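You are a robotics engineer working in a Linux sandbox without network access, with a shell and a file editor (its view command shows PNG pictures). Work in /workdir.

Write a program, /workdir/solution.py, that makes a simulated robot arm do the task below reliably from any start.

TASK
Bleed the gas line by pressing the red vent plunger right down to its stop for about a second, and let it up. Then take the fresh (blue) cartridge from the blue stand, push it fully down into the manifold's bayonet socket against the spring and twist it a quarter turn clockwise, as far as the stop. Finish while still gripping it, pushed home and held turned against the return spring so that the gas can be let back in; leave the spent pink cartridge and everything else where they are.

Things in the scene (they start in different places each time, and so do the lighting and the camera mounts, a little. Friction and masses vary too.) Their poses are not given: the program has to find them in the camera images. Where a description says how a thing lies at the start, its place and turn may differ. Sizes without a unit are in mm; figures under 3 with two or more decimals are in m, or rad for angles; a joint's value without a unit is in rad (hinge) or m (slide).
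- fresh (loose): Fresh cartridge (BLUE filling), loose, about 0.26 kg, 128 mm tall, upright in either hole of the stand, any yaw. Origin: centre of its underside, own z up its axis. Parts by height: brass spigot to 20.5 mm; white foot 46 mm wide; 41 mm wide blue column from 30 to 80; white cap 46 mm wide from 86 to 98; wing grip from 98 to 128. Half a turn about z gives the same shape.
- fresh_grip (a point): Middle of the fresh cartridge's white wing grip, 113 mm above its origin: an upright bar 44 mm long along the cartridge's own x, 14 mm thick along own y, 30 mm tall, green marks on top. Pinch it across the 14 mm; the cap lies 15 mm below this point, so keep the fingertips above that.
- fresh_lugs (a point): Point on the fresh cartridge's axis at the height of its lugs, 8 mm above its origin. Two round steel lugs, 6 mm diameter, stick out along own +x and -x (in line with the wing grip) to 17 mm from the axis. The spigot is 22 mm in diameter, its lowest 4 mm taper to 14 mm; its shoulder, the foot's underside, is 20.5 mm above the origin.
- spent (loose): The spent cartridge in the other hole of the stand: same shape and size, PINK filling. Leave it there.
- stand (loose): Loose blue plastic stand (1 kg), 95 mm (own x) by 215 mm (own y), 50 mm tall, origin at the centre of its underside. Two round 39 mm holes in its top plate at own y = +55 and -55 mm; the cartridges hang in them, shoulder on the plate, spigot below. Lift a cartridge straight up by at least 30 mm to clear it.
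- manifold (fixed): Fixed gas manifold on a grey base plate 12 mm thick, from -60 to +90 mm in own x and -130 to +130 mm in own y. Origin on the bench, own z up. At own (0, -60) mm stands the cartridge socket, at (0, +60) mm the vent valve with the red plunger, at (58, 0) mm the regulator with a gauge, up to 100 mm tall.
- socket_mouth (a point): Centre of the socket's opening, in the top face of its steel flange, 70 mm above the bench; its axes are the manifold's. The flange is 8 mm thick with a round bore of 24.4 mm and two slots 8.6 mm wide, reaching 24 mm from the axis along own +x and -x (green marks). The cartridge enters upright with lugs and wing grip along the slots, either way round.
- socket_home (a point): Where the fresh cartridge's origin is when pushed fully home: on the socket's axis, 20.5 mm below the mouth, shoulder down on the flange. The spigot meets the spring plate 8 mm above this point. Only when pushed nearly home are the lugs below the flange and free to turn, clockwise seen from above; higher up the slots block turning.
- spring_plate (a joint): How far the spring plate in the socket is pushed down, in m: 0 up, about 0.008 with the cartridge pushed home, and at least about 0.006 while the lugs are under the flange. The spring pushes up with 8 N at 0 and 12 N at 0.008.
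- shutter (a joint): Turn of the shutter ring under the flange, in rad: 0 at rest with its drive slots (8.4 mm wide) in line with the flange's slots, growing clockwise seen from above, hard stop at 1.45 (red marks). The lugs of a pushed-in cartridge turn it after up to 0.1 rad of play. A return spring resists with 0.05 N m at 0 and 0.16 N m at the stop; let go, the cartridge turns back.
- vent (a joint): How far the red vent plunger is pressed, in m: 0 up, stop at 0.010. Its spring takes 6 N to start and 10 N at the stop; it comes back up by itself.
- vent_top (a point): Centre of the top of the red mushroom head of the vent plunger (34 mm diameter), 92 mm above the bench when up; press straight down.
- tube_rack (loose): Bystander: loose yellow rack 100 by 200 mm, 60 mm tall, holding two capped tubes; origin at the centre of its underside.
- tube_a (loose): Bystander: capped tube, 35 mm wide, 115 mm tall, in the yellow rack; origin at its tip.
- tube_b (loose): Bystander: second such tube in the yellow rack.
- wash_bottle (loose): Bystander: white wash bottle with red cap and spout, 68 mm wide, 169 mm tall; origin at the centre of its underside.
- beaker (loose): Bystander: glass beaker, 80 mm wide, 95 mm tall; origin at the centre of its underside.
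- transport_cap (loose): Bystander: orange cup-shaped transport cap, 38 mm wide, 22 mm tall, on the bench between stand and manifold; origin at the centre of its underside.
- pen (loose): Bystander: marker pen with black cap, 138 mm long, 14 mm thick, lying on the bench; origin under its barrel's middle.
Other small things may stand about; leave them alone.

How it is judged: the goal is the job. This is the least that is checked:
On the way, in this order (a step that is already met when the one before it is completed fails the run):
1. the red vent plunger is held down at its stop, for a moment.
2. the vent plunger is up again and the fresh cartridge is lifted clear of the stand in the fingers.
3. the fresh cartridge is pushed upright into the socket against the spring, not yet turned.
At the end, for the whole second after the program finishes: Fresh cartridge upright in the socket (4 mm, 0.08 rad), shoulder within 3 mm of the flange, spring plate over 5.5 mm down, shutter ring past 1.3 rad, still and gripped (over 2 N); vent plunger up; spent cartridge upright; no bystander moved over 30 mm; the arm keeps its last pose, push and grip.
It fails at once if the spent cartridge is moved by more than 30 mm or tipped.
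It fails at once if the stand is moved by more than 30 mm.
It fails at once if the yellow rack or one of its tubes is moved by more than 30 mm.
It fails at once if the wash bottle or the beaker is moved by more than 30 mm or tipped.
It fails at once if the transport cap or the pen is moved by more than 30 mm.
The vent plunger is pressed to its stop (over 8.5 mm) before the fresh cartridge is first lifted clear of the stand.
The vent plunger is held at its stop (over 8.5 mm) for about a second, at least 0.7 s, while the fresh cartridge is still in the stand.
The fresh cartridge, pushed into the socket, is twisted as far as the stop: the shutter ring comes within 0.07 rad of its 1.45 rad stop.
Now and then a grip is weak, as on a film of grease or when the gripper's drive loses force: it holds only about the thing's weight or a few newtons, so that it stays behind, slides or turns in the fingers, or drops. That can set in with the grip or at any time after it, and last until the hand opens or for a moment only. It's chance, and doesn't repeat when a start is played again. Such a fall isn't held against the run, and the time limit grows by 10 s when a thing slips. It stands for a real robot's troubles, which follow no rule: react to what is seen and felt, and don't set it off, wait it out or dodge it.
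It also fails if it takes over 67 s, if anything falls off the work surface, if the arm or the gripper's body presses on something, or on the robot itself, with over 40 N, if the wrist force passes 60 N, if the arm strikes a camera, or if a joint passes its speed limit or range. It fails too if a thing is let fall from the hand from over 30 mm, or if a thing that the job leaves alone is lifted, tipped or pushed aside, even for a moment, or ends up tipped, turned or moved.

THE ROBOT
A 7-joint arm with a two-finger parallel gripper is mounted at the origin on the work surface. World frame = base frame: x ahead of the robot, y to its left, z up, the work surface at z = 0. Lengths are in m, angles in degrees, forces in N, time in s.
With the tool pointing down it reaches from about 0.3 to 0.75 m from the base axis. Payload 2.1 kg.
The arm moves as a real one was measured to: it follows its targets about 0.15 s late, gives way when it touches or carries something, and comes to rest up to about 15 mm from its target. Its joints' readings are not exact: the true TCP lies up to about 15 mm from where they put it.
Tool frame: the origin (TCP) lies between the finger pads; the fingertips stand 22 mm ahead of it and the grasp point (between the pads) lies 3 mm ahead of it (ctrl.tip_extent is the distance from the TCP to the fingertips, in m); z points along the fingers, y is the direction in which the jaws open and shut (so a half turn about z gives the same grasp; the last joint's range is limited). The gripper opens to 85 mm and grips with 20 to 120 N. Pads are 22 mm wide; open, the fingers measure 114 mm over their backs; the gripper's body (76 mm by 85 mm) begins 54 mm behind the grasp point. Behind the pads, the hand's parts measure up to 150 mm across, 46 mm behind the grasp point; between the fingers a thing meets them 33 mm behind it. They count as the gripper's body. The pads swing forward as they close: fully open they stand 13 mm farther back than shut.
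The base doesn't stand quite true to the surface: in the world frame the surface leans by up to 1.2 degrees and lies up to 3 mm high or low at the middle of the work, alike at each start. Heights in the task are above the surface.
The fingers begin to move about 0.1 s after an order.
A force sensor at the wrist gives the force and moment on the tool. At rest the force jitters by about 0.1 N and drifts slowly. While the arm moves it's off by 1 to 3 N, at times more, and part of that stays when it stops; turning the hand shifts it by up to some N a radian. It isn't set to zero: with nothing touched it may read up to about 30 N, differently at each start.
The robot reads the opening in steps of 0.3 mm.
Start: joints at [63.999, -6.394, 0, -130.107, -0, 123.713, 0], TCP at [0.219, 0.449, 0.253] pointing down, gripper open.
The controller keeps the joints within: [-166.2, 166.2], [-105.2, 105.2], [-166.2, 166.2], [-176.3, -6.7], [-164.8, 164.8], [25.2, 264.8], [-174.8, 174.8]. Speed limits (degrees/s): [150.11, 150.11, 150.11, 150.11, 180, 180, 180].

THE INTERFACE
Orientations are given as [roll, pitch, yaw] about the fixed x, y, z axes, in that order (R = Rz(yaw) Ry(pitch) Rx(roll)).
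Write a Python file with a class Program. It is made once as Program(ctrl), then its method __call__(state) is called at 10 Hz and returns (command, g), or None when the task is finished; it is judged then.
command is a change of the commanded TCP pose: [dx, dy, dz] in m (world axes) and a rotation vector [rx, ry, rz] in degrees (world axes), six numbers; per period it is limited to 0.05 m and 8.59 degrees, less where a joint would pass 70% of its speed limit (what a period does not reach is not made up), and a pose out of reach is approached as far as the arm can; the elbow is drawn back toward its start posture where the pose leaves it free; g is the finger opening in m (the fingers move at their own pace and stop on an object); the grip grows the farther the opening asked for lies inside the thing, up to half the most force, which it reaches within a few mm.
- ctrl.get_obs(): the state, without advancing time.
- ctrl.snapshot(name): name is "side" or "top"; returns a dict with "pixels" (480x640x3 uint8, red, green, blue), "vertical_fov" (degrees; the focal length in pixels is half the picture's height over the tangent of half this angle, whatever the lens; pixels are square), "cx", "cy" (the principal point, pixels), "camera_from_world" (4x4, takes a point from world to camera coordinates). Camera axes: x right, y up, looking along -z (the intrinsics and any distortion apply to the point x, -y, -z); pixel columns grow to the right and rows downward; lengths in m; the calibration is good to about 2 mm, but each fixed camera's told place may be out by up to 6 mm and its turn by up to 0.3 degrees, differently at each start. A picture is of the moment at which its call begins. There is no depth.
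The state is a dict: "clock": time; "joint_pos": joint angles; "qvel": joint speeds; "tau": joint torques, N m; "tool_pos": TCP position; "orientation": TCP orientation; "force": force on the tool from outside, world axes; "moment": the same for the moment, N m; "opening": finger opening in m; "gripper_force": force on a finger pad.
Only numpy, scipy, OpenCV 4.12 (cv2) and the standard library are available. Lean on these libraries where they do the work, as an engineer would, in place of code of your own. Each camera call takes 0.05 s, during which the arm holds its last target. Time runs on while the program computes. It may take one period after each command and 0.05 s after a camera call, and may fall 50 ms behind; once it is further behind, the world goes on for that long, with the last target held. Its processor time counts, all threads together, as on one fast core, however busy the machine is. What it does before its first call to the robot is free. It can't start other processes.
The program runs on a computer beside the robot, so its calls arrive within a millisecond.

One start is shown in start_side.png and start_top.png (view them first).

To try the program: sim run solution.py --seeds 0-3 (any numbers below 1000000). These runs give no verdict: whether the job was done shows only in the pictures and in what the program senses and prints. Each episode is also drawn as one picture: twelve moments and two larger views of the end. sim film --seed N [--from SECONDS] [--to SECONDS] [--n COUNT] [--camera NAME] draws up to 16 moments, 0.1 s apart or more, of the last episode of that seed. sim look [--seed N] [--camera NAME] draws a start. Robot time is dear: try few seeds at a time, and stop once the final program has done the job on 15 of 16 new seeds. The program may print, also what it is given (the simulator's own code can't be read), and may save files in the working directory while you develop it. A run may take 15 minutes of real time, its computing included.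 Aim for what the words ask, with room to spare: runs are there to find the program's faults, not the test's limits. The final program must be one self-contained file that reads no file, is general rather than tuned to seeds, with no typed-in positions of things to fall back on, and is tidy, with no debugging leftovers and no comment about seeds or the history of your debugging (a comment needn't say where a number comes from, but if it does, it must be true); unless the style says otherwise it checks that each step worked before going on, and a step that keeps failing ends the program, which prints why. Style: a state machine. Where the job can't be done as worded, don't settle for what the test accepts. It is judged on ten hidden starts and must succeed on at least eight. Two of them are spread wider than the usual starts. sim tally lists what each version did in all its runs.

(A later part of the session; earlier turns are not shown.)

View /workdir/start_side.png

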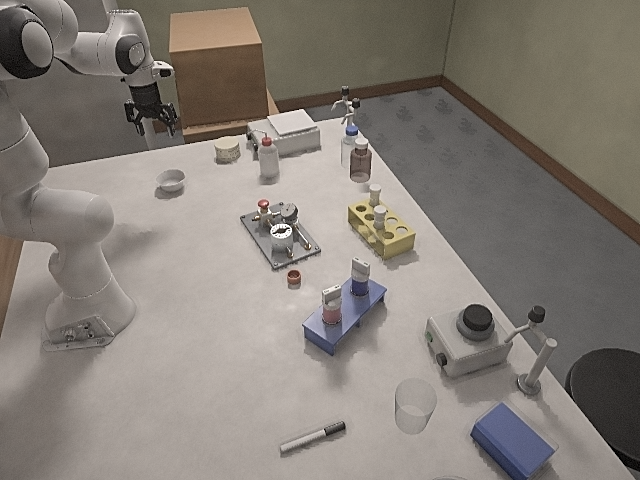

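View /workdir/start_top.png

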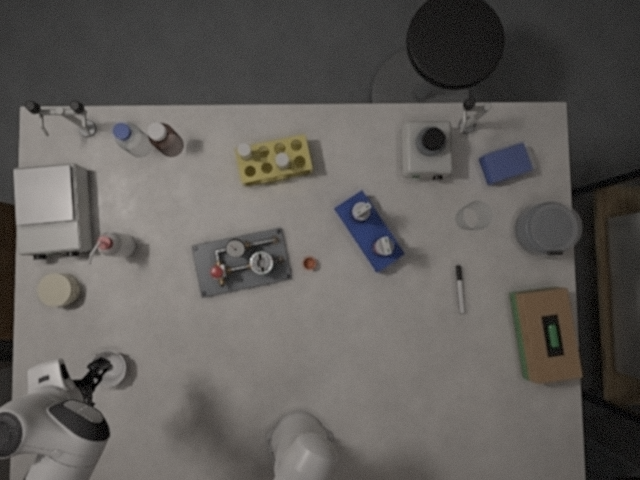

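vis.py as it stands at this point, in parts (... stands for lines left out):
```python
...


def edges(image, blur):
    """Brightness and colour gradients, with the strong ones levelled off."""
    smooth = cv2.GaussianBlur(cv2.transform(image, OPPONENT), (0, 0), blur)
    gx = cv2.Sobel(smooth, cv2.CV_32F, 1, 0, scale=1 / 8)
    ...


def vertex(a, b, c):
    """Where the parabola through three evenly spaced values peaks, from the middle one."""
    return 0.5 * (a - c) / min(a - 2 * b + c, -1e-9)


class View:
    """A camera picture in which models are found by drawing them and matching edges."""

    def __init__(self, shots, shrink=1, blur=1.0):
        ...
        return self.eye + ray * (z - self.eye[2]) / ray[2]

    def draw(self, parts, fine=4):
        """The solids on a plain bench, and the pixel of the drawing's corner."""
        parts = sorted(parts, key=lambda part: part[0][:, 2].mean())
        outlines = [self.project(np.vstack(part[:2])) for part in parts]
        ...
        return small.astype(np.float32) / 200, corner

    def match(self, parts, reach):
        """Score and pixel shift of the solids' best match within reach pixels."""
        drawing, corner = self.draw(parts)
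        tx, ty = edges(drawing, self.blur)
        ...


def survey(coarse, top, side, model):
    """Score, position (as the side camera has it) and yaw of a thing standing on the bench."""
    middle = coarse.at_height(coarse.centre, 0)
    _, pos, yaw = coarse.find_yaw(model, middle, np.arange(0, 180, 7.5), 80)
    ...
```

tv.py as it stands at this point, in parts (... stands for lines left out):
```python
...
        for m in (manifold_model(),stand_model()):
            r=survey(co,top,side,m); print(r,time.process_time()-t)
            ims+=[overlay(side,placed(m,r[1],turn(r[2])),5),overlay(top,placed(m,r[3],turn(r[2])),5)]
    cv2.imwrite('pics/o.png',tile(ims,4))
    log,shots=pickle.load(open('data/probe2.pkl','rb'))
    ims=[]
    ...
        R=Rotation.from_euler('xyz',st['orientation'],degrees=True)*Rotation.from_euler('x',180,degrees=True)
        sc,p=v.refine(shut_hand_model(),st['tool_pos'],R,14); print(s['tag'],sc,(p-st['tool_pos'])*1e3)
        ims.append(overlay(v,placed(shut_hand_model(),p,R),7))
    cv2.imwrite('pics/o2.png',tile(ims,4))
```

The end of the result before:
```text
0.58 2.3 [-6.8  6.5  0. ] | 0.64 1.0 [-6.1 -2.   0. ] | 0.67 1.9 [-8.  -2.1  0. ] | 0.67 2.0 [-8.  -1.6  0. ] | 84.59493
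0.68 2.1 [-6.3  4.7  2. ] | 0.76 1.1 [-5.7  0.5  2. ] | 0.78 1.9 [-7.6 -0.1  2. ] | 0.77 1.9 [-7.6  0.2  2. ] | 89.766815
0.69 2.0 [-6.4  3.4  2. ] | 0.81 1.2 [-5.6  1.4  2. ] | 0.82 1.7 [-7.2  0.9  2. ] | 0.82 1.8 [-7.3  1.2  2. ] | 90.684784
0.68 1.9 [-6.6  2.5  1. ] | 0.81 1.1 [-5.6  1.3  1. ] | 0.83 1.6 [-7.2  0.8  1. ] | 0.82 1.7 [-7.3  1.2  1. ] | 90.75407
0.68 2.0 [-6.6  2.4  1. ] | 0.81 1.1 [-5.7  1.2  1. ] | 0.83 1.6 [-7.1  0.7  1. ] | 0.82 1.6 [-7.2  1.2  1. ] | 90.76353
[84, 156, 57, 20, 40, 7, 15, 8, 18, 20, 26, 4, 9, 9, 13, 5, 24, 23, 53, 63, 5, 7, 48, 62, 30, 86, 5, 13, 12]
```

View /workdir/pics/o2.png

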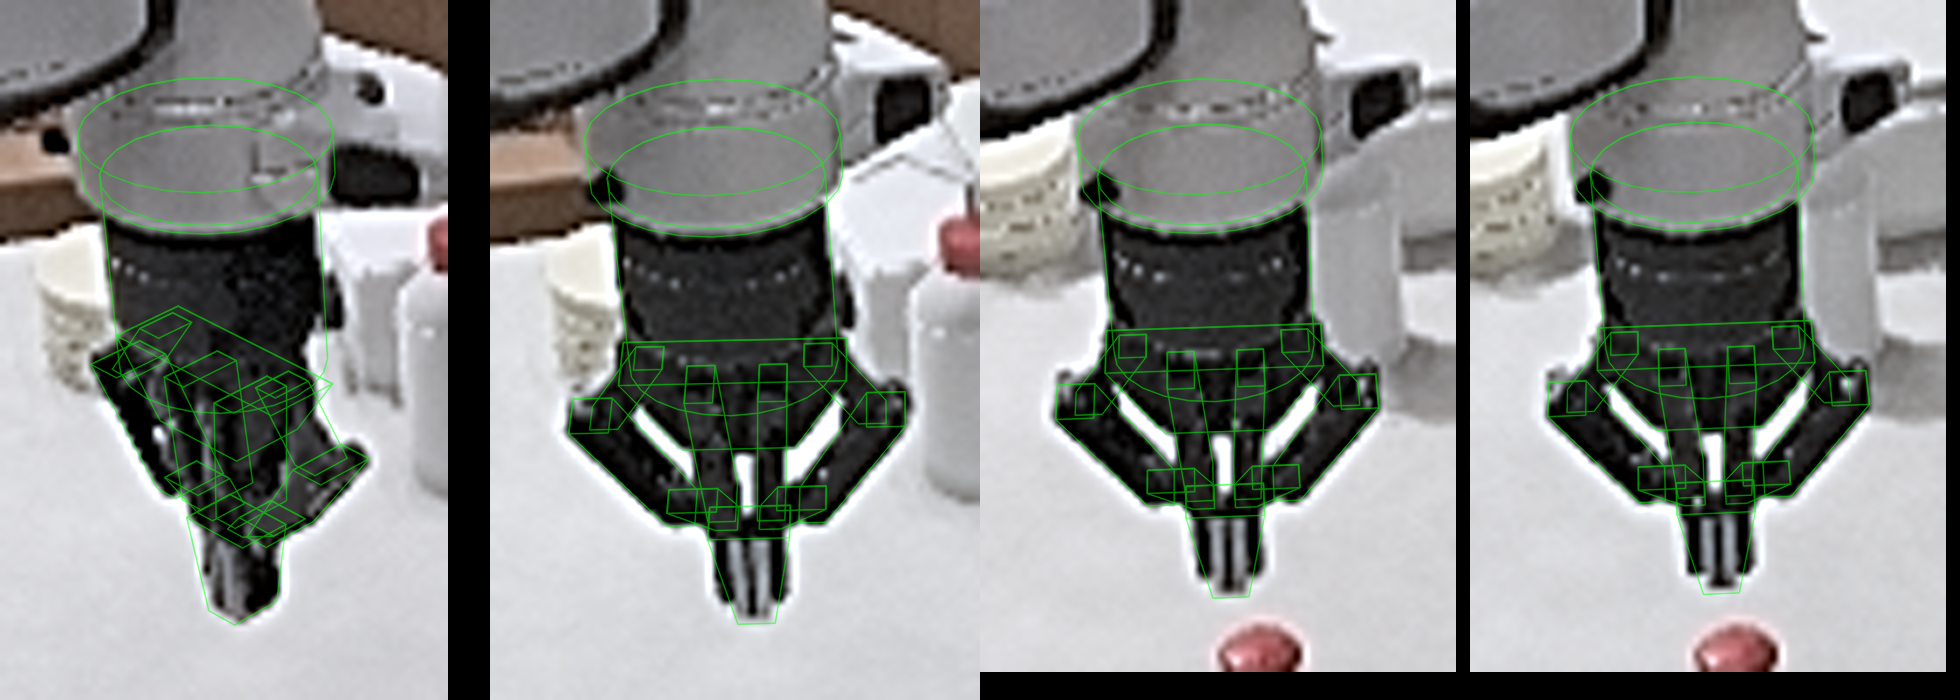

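```bash
cd /workdir; cat > solution.py <<'E'
"""Bleed the gas line, then fit the fresh cartridge into the bayonet socket and hold it turned.

Things are found by drawing simple solid models into the camera pictures and matching edges.
The hand and the held cartridge are found in the side picture in the same way, so the errors
of the camera's pose and of the joint readings drop out. The one thing that picture can't
tell, distance along the line of sight, comes from touching something of known height.
"""
import cv2
import numpy as np
from scipy.spatial.transform import Rotation

cv2.setNumThreads(1)

MM = 1e-3
DT = 0.1
UP = np.array([0.0, 0.0, 1.0])

# Geometry from the task (m), in each thing's own frame.
VENT_TOP = np.array([0, 60, 92]) * MM
VENT_STROKE = 10 * MM
SOCKET_MOUTH = np.array([0, -60, 70]) * MM
SPIGOT = 20.5 * MM
FRESH_IN_STAND = np.array([0, 55, 29.5]) * MM
CAP_TOP = 98 * MM
WING_TOP = 128 * MM
WING_THICKNESS = 14 * MM
STOP_ANGLE = np.degrees(1.45)

# Motion (m, degrees, s) and force (N, N m).
TRAVEL_HEIGHT = 0.31
TRAVEL_SPEED = 0.33
TURN_SPEED = 65.0
FEEL_SPEED = 0.018
HOVER = 25 * MM
CAP_CLEARANCE = 4 * MM
JAWS_APART = 42 * MM
TOUCH_FORCE = 3.5
VENT_FORCE = 16.0
VENT_HOLD = 0.7
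HOME_FORCE = 20.0
STOP_MOMENT = 0.55
FIRM_GRIP = 25.0
MAX_TRIES = 4

# Least edge agreement (1 is perfect) at which a thing counts as seen.
SEEN = 0.35


def turn(yaw):
    return Rotation.from_euler("z", yaw, degrees=True)


def lean(about_x, about_y):
    return Rotation.from_rotvec([about_x, about_y, 0], degrees=True)


def attitude(pose):
    """Rotation of a pose [x, y, z, lean about x, lean about y, yaw]; none means pointing down."""
    return lean(pose[3], pose[4]) * turn(pose[5])


def lean_of(rot):
    x, y, z = rot.apply(UP)
    return np.degrees([np.arctan2(-y, z), np.arctan2(x, z)])


def nearest(angle, to, period):
    return angle + period * np.round((to - angle) / period)


# ------------------------------------------------------------------ models
# A model is a list of convex solids: (outline below, outline on top, colour of the sides,
# colour of the top). They are written in mm, with colours relative to the bench's.

WHITE, BLACK, STEEL = (1.05, 1.05, 1.05), (0.15, 0.15, 0.15), (0.7, 0.7, 0.7)
BRASS, RED, GREEN = (0.8, 0.6, 0.35), (0.95, 0.35, 0.35), (0.3, 0.45, 0.3)
BLUE, PINK = (0.22, 0.23, 0.55), (0.9, 0.6, 0.62)


def prism(below, z0, z1, side, top=None, above=None):
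    above = below if above is None else above
    return (np.c_[below, np.full(len(below), z0)] * MM,
            np.c_[above, np.full(len(above), z1)] * MM, side, top or side)


def circle(x, y, r):
    a = np.linspace(0, 2 * np.pi, 24, endpoint=False)
    return np.c_[x + r * np.cos(a), y + r * np.sin(a)]


def rect(x, y, half_x, half_y):
    return np.array([x, y]) + np.array([[-1, -1], [1, -1], [1, 1], [-1, 1]]) * [half_x, half_y]


def placed(model, pos, rot):
    m = rot.as_matrix().T
    return [(a @ m + pos, b @ m + pos, side, top) for a, b, side, top in model]


def cartridge_body(filling):
    return [prism(circle(0, 0, 23), 20.5, 27, (0.85, 0.85, 0.85)),
            prism(circle(0, 0, 22), 27, 30, BLACK),
            prism(circle(0, 0, 20), 30, 84, filling),
            prism(circle(0, 0, 23), 86, 98, (0.95, 0.95, 0.95), (1.0, 1.0, 1.0))]


def stand_model():
    parts = [prism(rect(0, 0, 47.5, 107.5), 44, 50, (0.22, 0.27, 0.5), (0.35, 0.43, 0.8))]
    parts += placed(cartridge_body(BLUE), FRESH_IN_STAND, turn(0))
    return parts + placed(cartridge_body(PINK), FRESH_IN_STAND * [1, -1, 1], turn(0))


def manifold_model():
    parts = [prism(rect(15, 0, 75, 130), 0, 12, (0.42, 0.42, 0.43), (0.55, 0.56, 0.57)),
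             prism(circle(0, -60, 31), 12, 70, (0.6, 0.6, 0.6), (0.95, 0.95, 0.95)),
             prism(rect(0, -60, 24, 4.3), 70, 70.1, (0.25, 0.25, 0.25)),
             prism(circle(0, -60, 12.2), 70.1, 70.2, (0.5, 0.5, 0.5)),
             prism(rect(0, 60, 16, 16), 12, 56, STEEL),
             prism(circle(0, 60, 17), 84, 88, RED),
             prism(circle(0, 60, 17), 88, 92, RED, above=circle(0, 60, 9))]
    parts += [prism(circle(x, y, 5.5), 12, 15, BLACK) for x in (-50, 80) for y in (-120, 120)]
    gauge = [prism(circle(0, 0, 23), -16, 0, BLACK, WHITE)]
    return parts + placed(gauge, np.array([50, 0, 86]) * MM, lean(0, -35))


def hand_model():
    """The shut gripper about its TCP, pointing down."""
    def link(half_x, y0, z0, half_y0, y1, z1, half_y1):
        return prism(rect(0, y0, half_x, half_y0), z0, z1, BLACK, above=rect(0, y1, half_x, half_y1))

    parts = [link(11, 0, -22, 7, 0, 16, 15), link(15, 0, 57, 20, 0, 84, 40),
             prism(circle(0, 0, 37), 84, 156, BLACK), prism(circle(0, 0, 43), 156, 171, (0.8, 0.8, 0.8))]
    for s in (-1, 1):
        parts += [link(8, s * 8, 18, 4, s * 20, 26, 9), link(13, s * 9, 25, 5, s * 13, 75, 5),
                  link(12, s * 24, 23, 5, s * 53, 63, 7), link(8, s * 48, 62, 5, s * 30, 86, 5)]
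    return parts


MANIFOLD = manifold_model()
STAND = stand_model()
HAND = hand_model()
FRESH = cartridge_body(BLUE)
WING_MARKS = [prism(rect(x, 0, 5, 2), 0, 0.3, GREEN) for x in (-13, 13)]


# ------------------------------------------------------------------ vision

OPPONENT_COLOURS = np.array([[1 / 3, 1 / 3, 1 / 3], [1, -1, 0], [-0.5, -0.5, 1]], np.float32)


def edges(image):
    """Brightness and colour gradients, with the strong ones levelled off."""
    smooth = cv2.GaussianBlur(cv2.transform(image, OPPONENT_COLOURS), (0, 0), 1.0)
    gx = cv2.Sobel(smooth, cv2.CV_32F, 1, 0, scale=1 / 8)
    gy = cv2.Sobel(smooth, cv2.CV_32F, 0, 1, scale=1 / 8)
    size = np.sqrt(cv2.transform(gx * gx + gy * gy, np.ones((3, 3), np.float32)) + 0.08 ** 2)
    return gx / size, gy / size


def vertex(a, b, c):
    """Where the parabola through three evenly spaced values peaks, from the middle one."""
    return float(np.clip(0.5 * (a - c) / min(a - 2 * b + c, -1e-9), -1, 1))


class View:
    """A camera picture in which models are found by drawing them and matching edges."""

    def __init__(self, shots, shrink=1):
        shot = shots[0]
        image = np.mean([s["pixels"] for s in shots], 0, dtype=np.float32)
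        h, w = image.shape[:2]
        bench = np.median(image[h // 3:-h // 6:4, w // 4:-w // 3:4], (0, 1))
        self.image = cv2.resize(image / bench, (w // shrink, h // shrink), interpolation=cv2.INTER_AREA)
        self.gx, self.gy = edges(self.image)
        self.focal = h / 2 / np.tan(np.radians(shot["vertical_fov"]) / 2) / shrink
        self.centre = (np.array([shot["cx"], shot["cy"]]) + 0.5) / shrink - 0.5
        pose = np.asarray(shot["camera_from_world"])
        self.rot = np.diag([1, -1, -1]) @ pose[:3, :3]
        self.eye = -pose[:3, :3].T @ pose[:3, 3]

    def project(self, points):
        p = (points - self.eye) @ self.rot.T
        return self.centre + self.focal * p[..., :2] / p[..., 2:]

    def sight_point(self, pixel, near, level):
        """The point seen at a pixel that is level with, or else closest to, the point near."""
        ray = np.r_[(pixel - self.centre) / self.focal, 1] @ self.rot
        normal = UP if level else ray
        return self.eye + ray * ((near - self.eye) @ normal) / (ray @ normal)

    def draw(self, parts, fine=4):
        """The solids on a plain bench, and the pixel of the drawing's corner."""
        parts = sorted(parts, key=lambda part: part[0][:, 2].mean())
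        outlines = [self.project(np.vstack(part[:2])) for part in parts]
        every = np.vstack(outlines)
        corner = np.floor(every.min(0)).astype(int) - 4
        w, h = np.ceil(every.max(0)).astype(int) + 5 - corner
        canvas = np.full((h * fine, w * fine, 3), 200, np.uint8)
        for outline, (_, _, side, top) in zip(outlines, parts):
            points = np.round(((outline - corner + 0.5) * fine - 0.5) * 16).astype(np.int32)
            for face, colour in ((points, side), (points[len(points) // 2:], top)):
                cv2.fillConvexPoly(canvas, cv2.convexHull(face), [200 * c for c in colour], shift=4)
        small = cv2.resize(canvas, (int(w), int(h)), interpolation=cv2.INTER_AREA)
        return small.astype(np.float32) / 200, corner

    def match(self, parts, reach):
        """Score and pixel shift of the solids' best match within reach pixels."""
        drawing, corner = self.draw(parts)
        tx, ty = edges(drawing)
        size = (drawing.shape[1] + 2 * reach, drawing.shape[0] + 2 * reach)
        crop = np.float32([[1, 0, reach - corner[0]], [0, 1, reach - corner[1]]])
        score = sum(cv2.matchTemplate(cv2.warpAffine(g, crop, size, flags=cv2.INTER_NEAREST), t, cv2.TM_CCORR)
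                    for g, t in ((self.gx, tx), (self.gy, ty))) / float((tx * tx + ty * ty).sum())
        inner = score[1:-1, 1:-1]
        v, u = np.add(np.unravel_index(inner.argmax(), inner.shape), 1)
        fraction = [vertex(*score[v, u - 1:u + 2]), vertex(*score[v - 1:v + 2, u])]
        return float(score[v, u]), np.array([u, v]) - reach + fraction

    def find(self, model, pos, rot, reach, level=False):
        """Score and position of a model turned by rot, within reach pixels of pos."""
        score, shift = self.match(placed(model, pos, rot), reach)
        return score, self.sight_point(self.project(pos) + shift, pos, level)

    def find_turned(self, model, pos, rot_at, angles, reach, level=False):
        """Score, position and angle of a model turned by rot_at(angle)."""
        found = [self.find(model, pos, rot_at(a), reach, level) for a in angles]
        scores = [score for score, _ in found]
        i = int(np.argmax(scores))
        index = i + (vertex(*scores[i - 1:i + 2]) if 0 < i < len(angles) - 1 else 0)
        angle = float(np.interp(index, range(len(angles)), angles))
        return *self.find(model, found[i][1], rot_at(angle), 2, level), angle


def locate(model, coarse, top, side):
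    """Score, position (as the side camera has it) and yaw of a thing standing on the bench."""
    middle = coarse.sight_point(coarse.centre, np.zeros(3), True)
    _, pos, rough_yaw = coarse.find_turned(model, middle, turn, np.arange(0, 180, 7.5), 85, True)
    fits = []
    for start in (rough_yaw, rough_yaw + 180):
        _, at, yaw = top.find_turned(model, pos, turn, start + np.arange(-9, 10, 3), 18, True)
        top_score, at, yaw = top.find_turned(model, at, turn, yaw + np.arange(-1, 1.1), 2, True)
        at = side.find(model, at, turn(yaw), 14)[1]
        side_score, at = side.find(model, at, turn(yaw), 2)
        fits.append(((top_score + side_score) / 2, at, yaw))
    return max(fits, key=lambda fit: fit[0])


def locate_wing(side, origin):
    """Score, middle of the top and yaw of the wing of a cartridge standing at origin."""
    score, at, yaw = side.find_turned(WING_MARKS, origin + WING_TOP * UP, turn, np.arange(-10, 191, 10), 3)
    return score, at, yaw


# ------------------------------------------------------------------ the arm

class Arm:
    """Turns a goal pose into commands, and trims away what friction and load leave undone."""

    TRIM_LIMIT = np.array([0.02, 0.02, 0.02, 4.0, 4.0, 4.0])
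    TOLERANCE = np.array([1.2 * MM, 1.2 * MM, 2.5 * MM, 0.6, 0.6, 1.0])
    FOLLOW = 0.42   # share of the way to its target that the arm covers in a period

    def __init__(self, state):
        self.goal = np.zeros(6)
        self.read(state)
        self.goal = self.pose.copy()
        self.sent = self.pose.copy()
        self.expected = self.pose.copy()
        self.trim = np.zeros(6)
        self.jaws = state["opening"]

    def read(self, state):
        rot = Rotation.from_euler("xyz", state["orientation"], degrees=True) * lean(180, 0)
        tilt = lean_of(rot)
        yaw = (lean(*tilt).inv() * rot).as_rotvec(degrees=True)[2]
        self.pose = np.r_[state["tool_pos"], tilt, nearest(yaw, self.goal[5], 360)]
        self.force = np.array(state["force"])
        self.moment = np.array(state["moment"])
        self.opening = state["opening"]
        self.grip = state["gripper_force"]
        self.clock = state["clock"]

    def step(self, trim_gain=0.0):
        """The command for one period."""
        self.trim = np.clip(self.trim + trim_gain * (self.expected - self.pose), -self.TRIM_LIMIT, self.TRIM_LIMIT)
        self.expected += self.FOLLOW * (self.goal - self.expected)
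        target = self.goal + self.trim
        rotation = (attitude(target) * attitude(self.sent).inv()).as_rotvec(degrees=True)
        command = np.r_[target[:3] - self.sent[:3], rotation]
        self.sent = target
        return command, self.jaws

    def wait(self, seconds):
        for _ in range(round(seconds / DT)):
            yield self.step()

    def move(self, goal, speed=TRAVEL_SPEED):
        start = self.goal.copy()
        change = np.asarray(goal) - start
        distance = np.linalg.norm(change[:3])
        seconds = max(1.5 * distance / speed, 2.5 * np.sqrt(distance), 1.5 * np.abs(change[3:]).max() / TURN_SPEED)
        steps = max(int(np.ceil(seconds / DT)), 1)
        for a in np.arange(1, steps + 1) / steps:
            self.goal = start + change * a * a * (3 - 2 * a)
            yield self.step()

    def rise(self, height, speed=TRAVEL_SPEED):
        yield from self.move(np.r_[self.goal[:2], height, self.goal[3:]], speed)

    def settle(self, seconds=1.0):
        """Come to rest at the goal."""
        yield from self.wait(0.3)
        for _ in range(round(seconds / DT)):
            if np.all(np.abs(self.goal - self.pose) < self.TOLERANCE):
                break
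            yield self.step(0.35)
        yield self.step()

    def feel_down(self, floor):
        """Go down slowly until something is touched; whether it was, above floor."""
        free = self.force[2]
        while self.pose[2] > floor and self.goal[2] > floor - 0.02:
            if self.force[2] - free > TOUCH_FORCE:
                return True
            self.goal[2] -= FEEL_SPEED * DT
            yield self.step(np.array([0.35, 0.35, 0, 0.25, 0.25, 0.25]))
        return False

    def comply(self, free, push):
        """Work toward a downward push, giving way sideways; free is the force out of contact."""
        load = self.force - free
        self.goal[2] -= np.clip((push - load[2]) * 0.25 * MM, -1.5 * MM, FEEL_SPEED * DT)
        sideways = load[:2] - np.clip(load[:2], -2.0, 2.0)
        self.goal[:2] += np.clip(sideways * 0.2 * MM, -MM, MM)
        return self.step()

    def bearing_yaw(self, yaw, pos, wrist):
        """yaw or its half turn, whichever puts the last joint nearer the angle wrist at pos."""
        return nearest(yaw, np.degrees(np.arctan2(pos[1], pos[0])) - wrist, 180)


# ------------------------------------------------------------------ the task

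class Failure(Exception):
    """The job can't be finished."""


class Program:
    """A state machine. Each state yields the arm's commands and returns the next state."""

    def __init__(self, ctrl):
        self.ctrl = ctrl
        self.arm = None
        self.state = self.survey
        self.running = self.state()
        self.setbacks = {}
        self.offset = np.zeros(3)   # where the side camera has the TCP, less where the joints do
        self.slant = 0.0            # the same for the hand's lean about y

    def __call__(self, state):
        self.arm = self.arm or Arm(state)
        self.arm.read(state)
        while self.state:
            try:
                return next(self.running)
            except StopIteration as end:
                self.state = end.value
                if self.state:
                    self.say(self.state.__name__)
                    self.running = self.state()
            except Failure as why:
                self.say(f"giving up: {why}")
                self.state = None
        return None

    def say(self, text):
        print(f"{self.arm.clock:5.1f} s  {text}")

    def retry(self, why, state):
        self.setbacks[why] = self.setbacks.get(why, 0) + 1
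        if self.setbacks[why] >= MAX_TRIES:
            raise Failure(why)
        self.say(why)
        return state

    # -------------------------------------------------------------- looking

    def look(self):
        self.arm.read(self.ctrl.get_obs())
        return View([self.ctrl.snapshot("side")])

    def hand_goal(self, tcp, yaw):
        """The pose that puts the upright hand's TCP where the side camera has the point tcp."""
        return np.r_[tcp - self.offset, 0, -self.slant, yaw]

    def sight_hand(self):
        """Measure offset and slant across the line of sight; whether the hand was seen."""
        side, pose = self.look(), self.arm.pose
        score, pos, slant = side.find_turned(
            HAND, pose[:3] + self.offset, lambda a: lean(0, a) * attitude(pose), np.arange(-4.5, 4.6, 1.5), 12)
        self.say(f"hand {score:.2f} {np.round((pos - pose[:3]) / MM, 1)} slant {slant:.1f} err {np.round((pose - self.arm.goal) * [1e3,1e3,1e3,1,1,1], 1)}")
        if score > SEEN:
            self.offset, self.slant = pos - pose[:3], slant
        return score > SEEN

    def touch(self, point):
        """Put the shut fingertips down on a point and learn the offset along the line of sight.

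        Returns how far from the point they landed, or None if they weren't seen or met nothing.
        """
        arm = self.arm
        tcp = point + self.ctrl.tip_extent * UP
        sight = tcp - self.eye
        facing = np.degrees(np.arctan2(sight[1], sight[0]))
        arm.jaws = 0.0
        above = self.hand_goal(tcp + HOVER * UP, facing)
        if np.linalg.norm(above[:2] - arm.goal[:2]) > 0.04:
            yield from arm.rise(max(arm.goal[2], 0.25))
            yield from arm.move(np.r_[above[:2], 0.25, above[3:]])
        yield from arm.move(above)
        yield from arm.wait(0.5)
        if not self.sight_hand():
            return None
        yield from arm.move(self.hand_goal(tcp + 0.8 * HOVER * UP, facing))
        yield from arm.settle(0.6)
        self.sight_hand()
        if not (yield from arm.feel_down(tcp[2] - self.offset[2] - 18 * MM)):
            return None
        along = (tcp[2] - arm.pose[2] - self.offset[2]) / sight[2]
        self.offset = self.offset + along * sight
        miss = arm.pose[:2] + self.offset[:2] - tcp[:2]
        self.say(f"touch: offset {np.round(self.offset / MM, 1)} miss {np.round(miss / MM, 1)}")
        return np.linalg.norm(miss)

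    def held(self):
        """Position and rotation of the held cartridge, going by the joints."""
        hand = lean(0, self.slant) * attitude(self.arm.pose)
        return self.arm.pose[:3] + self.offset + hand.apply(self.hang), hand * self.swing

    def sight_cartridge(self):
        """Score, position and rotation of the held cartridge, going by the side camera."""
        side = self.look()
        pos, rot = self.held()
        score, seen, tilt = side.find_turned(FRESH, pos, lambda a: lean(0, a) * rot, np.arange(-12, 13, 3), 12)
        self.say(f"cartridge {score:.2f} {np.round((seen - pos) / MM, 1)} tilt {tilt:.1f} grip {self.arm.grip:.0f} {self.arm.opening / MM:.1f}")
        return score, seen, lean(0, tilt) * rot

    def grip_is_firm(self):
        return self.arm.grip > FIRM_GRIP and abs(self.arm.opening - WING_THICKNESS) < 2.5 * MM

    # -------------------------------------------------------------- states

    def survey(self):
        top_shots = [self.ctrl.snapshot("top") for _ in range(2)]
        side = View([self.ctrl.snapshot("side") for _ in range(2)])
        views = View(top_shots, shrink=2), View(top_shots), side
        self.eye = side.eye
        yield self.arm.step()
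        score, pos, self.socket_yaw = locate(MANIFOLD, *views)
        if score < SEEN:
            return self.retry("the manifold isn't to be seen", self.survey)
        self.vent = pos + turn(self.socket_yaw).apply(VENT_TOP)
        self.mouth = pos + turn(self.socket_yaw).apply(SOCKET_MOUTH)
        self.say(f"manifold {score:.2f} {np.round(pos, 4)} {self.socket_yaw:.1f}")
        score, pos, yaw = locate(STAND, *views)
        if score < SEEN:
            return self.retry("the stand isn't to be seen", self.survey)
        self.hole = pos + turn(yaw).apply(FRESH_IN_STAND)
        wing_score, self.wing, self.wing_yaw = locate_wing(side, self.hole)
        self.say(f"stand {score:.2f} {np.round(self.hole, 4)} wing {wing_score:.2f} {np.round((self.wing - self.hole) / MM, 1)} {self.wing_yaw:.1f}")
        return self.press_vent

    def press_vent(self):
        arm = self.arm
        miss = yield from self.touch(self.vent)
        top, free = arm.pose[2], arm.force - TOUCH_FORCE * UP
        if miss is None or miss > 8 * MM:
            yield from arm.rise(top + HOVER)
            return self.retry("the fingertips missed the middle of the vent plunger", self.press_vent)
        while arm.force[2] - free[2] < VENT_FORCE - 2 and arm.goal[2] > top - 0.045:
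            arm.goal[2] -= FEEL_SPEED * DT
            yield arm.step()
        yield from arm.wait(VENT_HOLD)
        stroke = top - arm.pose[2]
        self.say(f"stroke {stroke / MM:.1f}")
        yield from arm.rise(top + HOVER, 0.08)
        if abs(stroke - VENT_STROKE) > 3 * MM:
            return self.retry("the vent plunger didn't go down to its stop", self.press_vent)
        self.at_manifold = self.offset.copy(), self.slant
        return self.touch_wing

    def touch_wing(self):
        miss = yield from self.touch(self.wing)
        yield from self.arm.rise(self.arm.pose[2] + 12 * MM)
        if miss is None:
            return self.retry("the fingertips didn't find the cartridge's wing", self.touch_wing)
        return self.grasp

    def grasp(self):
        arm = self.arm
        yaw = arm.bearing_yaw(self.wing_yaw, self.wing, -55)
        tcp = self.wing + self.ctrl.tip_extent * UP
        depth = WING_TOP - CAP_TOP - CAP_CLEARANCE
        arm.jaws = JAWS_APART
        yield from arm.move(self.hand_goal(tcp + 12 * MM * UP, yaw))
        yield from arm.wait(0.2)
        yield from arm.move(self.hand_goal(tcp - 5 * MM * UP, yaw))
        yield from arm.settle(0.5)
        if (yield from arm.feel_down(tcp[2] - depth - self.offset[2] + 3 * MM)):
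            yield from arm.rise(arm.pose[2] + HOVER + depth)
            return self.retry("a finger met something beside the wing", self.touch_wing)
        arm.goal[2] = tcp[2] - depth - self.offset[2]
        yield from arm.settle(0.5)
        arm.jaws = 0.0
        yield from arm.wait(0.7)
        hand = lean(0, self.slant) * attitude(arm.pose)
        self.hang = hand.inv().apply(self.wing - WING_TOP * UP - arm.pose[:3] - self.offset) * [1, 0, 1]
        self.swing = turn(0)
        self.say(f"hang {np.round(self.hang / MM, 1)} grip {arm.grip:.0f} {arm.opening / MM:.1f}")
        return self.lift

    def lift(self):
        arm = self.arm
        yield from arm.rise(arm.goal[2] + 0.05, 0.08)
        yield from arm.wait(0.3)
        self.sight_cartridge()
        return self.carry

    def carry(self):
        arm = self.arm
        yield from arm.rise(TRAVEL_HEIGHT)
        self.offset, self.slant = self.at_manifold
        yaw = arm.bearing_yaw(self.socket_yaw, self.mouth, -STOP_ANGLE / 2)
        above = self.hand_goal(self.mouth + 0.04 * UP - turn(yaw).apply(self.hang), yaw)
        yield from arm.move(np.r_[above[:2], TRAVEL_HEIGHT, above[3:]])
        yield from arm.move(above)
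        yield from arm.wait(0.4)
        return self.align

    def align(self):
        arm = self.arm
        for height in (15 * MM, 10 * MM):
            score, seen, rot = self.sight_cartridge()
            pos, _ = self.held()
            side_pos = self.eye + (seen - self.eye) * (pos[2] - self.eye[2]) / (seen[2] - self.eye[2])
            self.say(f"level {np.round((side_pos - pos) / MM, 1)} to mouth {np.round((side_pos - self.mouth) / MM, 1)}")
            self.offset = self.offset + side_pos - pos
            yaw = arm.goal[5]
            yield from arm.move(self.hand_goal(self.mouth + height * UP - turn(yaw).apply(self.hang), yaw))
            yield from arm.settle(0.6)
        return self.insert

    def insert(self):
        arm = self.arm
        self.free = arm.force.copy()
        self.free_moment = arm.moment.copy()
        yield from arm.feel_down(arm.pose[2] - 0.04)
        self.say(f"contact at {np.round((self.held()[0] - self.mouth) / MM, 1)}")
        for _ in range(40):
            if arm.force[2] - self.free[2] > HOME_FORCE - 2:
                break
            yield arm.comply(self.free, HOME_FORCE)
        self.say(f"stall at {np.round((self.held()[0] - self.mouth) / MM, 1)}")
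        self.sight_cartridge()
        if self.mouth[2] - self.held()[0][2] < 14 * MM:
            raise Failure("blocked")
        return self.twist

    def twist(self):
        arm = self.arm
        start = arm.pose[5]
        while arm.goal[5] > start - STOP_ANGLE - 20:
            if arm.moment[2] - self.free_moment[2] > STOP_MOMENT:
                break
            arm.goal[5] -= 4.5 if start - arm.goal[5] < STOP_ANGLE - 5 else 1.0
            yield arm.comply(self.free, HOME_FORCE)
        yield from arm.wait(0.6)
        self.say(f"turned {start - arm.pose[5]:.1f} moment {arm.moment[2] - self.free_moment[2]:.2f} force {np.round(arm.force - self.free, 1)}")
        self.sight_cartridge()
        return None
E
cat > tl.py <<'E'
import sys,pickle,time,glob,os
import solution as S
from solution import *
from tv import overlay,tile
d=pickle.load(open('data/start_01.pkl','rb'))
def shot(n,s):
    c=dict(d[n][0]); c['pixels']=cv2.imread(f'looks/{s}_{n}.png')[...,::-1]; return [c]
class Wide(View):
    def find(self,m,p,r,reach,level=False): return super().find(m,p,r,45 if reach==14 else reach,level)
ims=[];ims2=[]
for s in range(int(sys.argv[1]),int(sys.argv[2])):
    co,top,side=View(shot('top',s),2),View(shot('top',s)),Wide(shot('side',s))
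    t=time.process_time()
    a=locate(MANIFOLD,co,top,side); b=locate(STAND,co,top,side)
    hole=b[1]+turn(b[2]).apply(FRESH_IN_STAND)
    w=locate_wing(side,hole)
    print(s,'%.2f %.2f wing %.2f'%(a[0],b[0],w[0]),a[1].round(3),round(a[2]),np.round((w[1]-hole)*1e3),'%.2fs'%(time.process_time()-t))
    ims.append(overlay(side,placed(MANIFOLD,a[1],turn(a[2])),3))
    ims2.append(overlay(side,placed([prism(rect(0,0,22,7),-.1,0,WHITE)],w[1],turn(w[2]))+placed(FRESH[:1],hole,turn(0)),6))
cv2.imwrite('pics/o.png',tile(ims,6));cv2.imwrite('pics/o2.png',tile(ims2,8))
E
python3 tl.py 0 24
```

View /workdir/pics/o.png

View /workdir/pics/o2.png

```text
0 0.69 0.67 wing 0.28 [ 0.443  0.103 -0.001] 340 [ -4.   4. 130.] 0.80s
1 0.76 0.61 wing 0.36 [ 0.576 -0.314 -0.003] 19 [ -4.   5. 134.] 0.75s
2 0.73 0.59 wing 0.35 [0.577 0.242 0.01 ] 342 [ -5.  -5. 120.] 0.80s
3 0.68 0.61 wing 0.52 [ 0.458 -0.218  0.005] 2 [ -1.   0. 128.] 0.76s
4 0.61 0.63 wing 0.33 [0.578 0.279 0.016] 342 [  4.  -1. 128.] 0.78s
5 0.78 0.67 wing 0.76 [ 0.454 -0.146 -0.013] -8 [ -4.  -6. 117.] 0.75s
6 0.73 0.67 wing 0.41 [ 0.434  0.149 -0.005] -6 [ -6.   1. 126.] 0.75s
7 0.67 0.66 wing 0.40 [ 0.474 -0.291  0.015] 347 [ -1.  -1. 126.] 0.81s
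8 0.75 0.68 wing 0.47 [ 0.536  0.189 -0.018] 9 [  4.  -3. 127.] 0.76s
9 0.67 0.56 wing 0.52 [ 0.417 -0.321 -0.005] 12 [  3.  -8. 116.] 0.77s
10 0.64 0.58 wing 0.33 [ 0.616  0.286 -0.005] 343 [  6.  -1. 128.] 0.74s
11 0.66 0.65 wing 0.41 [0.581 0.214 0.008] 341 [ -4.  -3. 125.] 0.74s
12 0.68 0.68 wing 0.59 [ 0.609 -0.261 -0.007] 346 [ -4.   4. 132.] 0.78s
13 0.72 0.47 wing 0.36 [ 0.581 -0.315 -0.008] -10 [  4.   4. 134.] 0.76s
14 0.77 0.68 wing 0.40 [ 0.457 -0.117 -0.009] 13 [ -1.  -2. 125.] 0.74s
15 0.68 0.62 wing 0.46 [ 0.479  0.311 -0.003] 340 [ -1.  -2. 126.] 0.76s
16 0.70 0.68 wing 0.42 [ 0.576 -0.298  0.016] -5 [ -1.   0. 128.] 0.78s
17 0.71 0.59 wing 0.31 [0.535 0.191 0.012] -7 [  3.   2. 131.] 0.85s
18 0.68 0.70 wing 0.42 [ 0.659 -0.115  0.01 ] 341 [  6.  -1. 127.] 0.80s
19 0.69 0.67 wing 0.37 [ 0.506 -0.31  -0.015] 342 [  6.  -2. 127.] 0.76s
20 0.68 0.70 wing 0.40 [ 0.633 -0.336 -0.008] 0 [  1.   2. 131.] 0.75s
21 0.73 0.61 wing 0.46 [ 0.541  0.182 -0.018] 344 [ -5.  -2. 124.] 0.74s
22 0.64 0.58 wing 0.54 [ 0.595 -0.117 -0.011] 7 [  6.   2. 134.] 0.73s
23 0.75 0.72 wing 0.45 [0.504 0.29  0.003] 343 [  0.  -3. 126.] 0.76s
```

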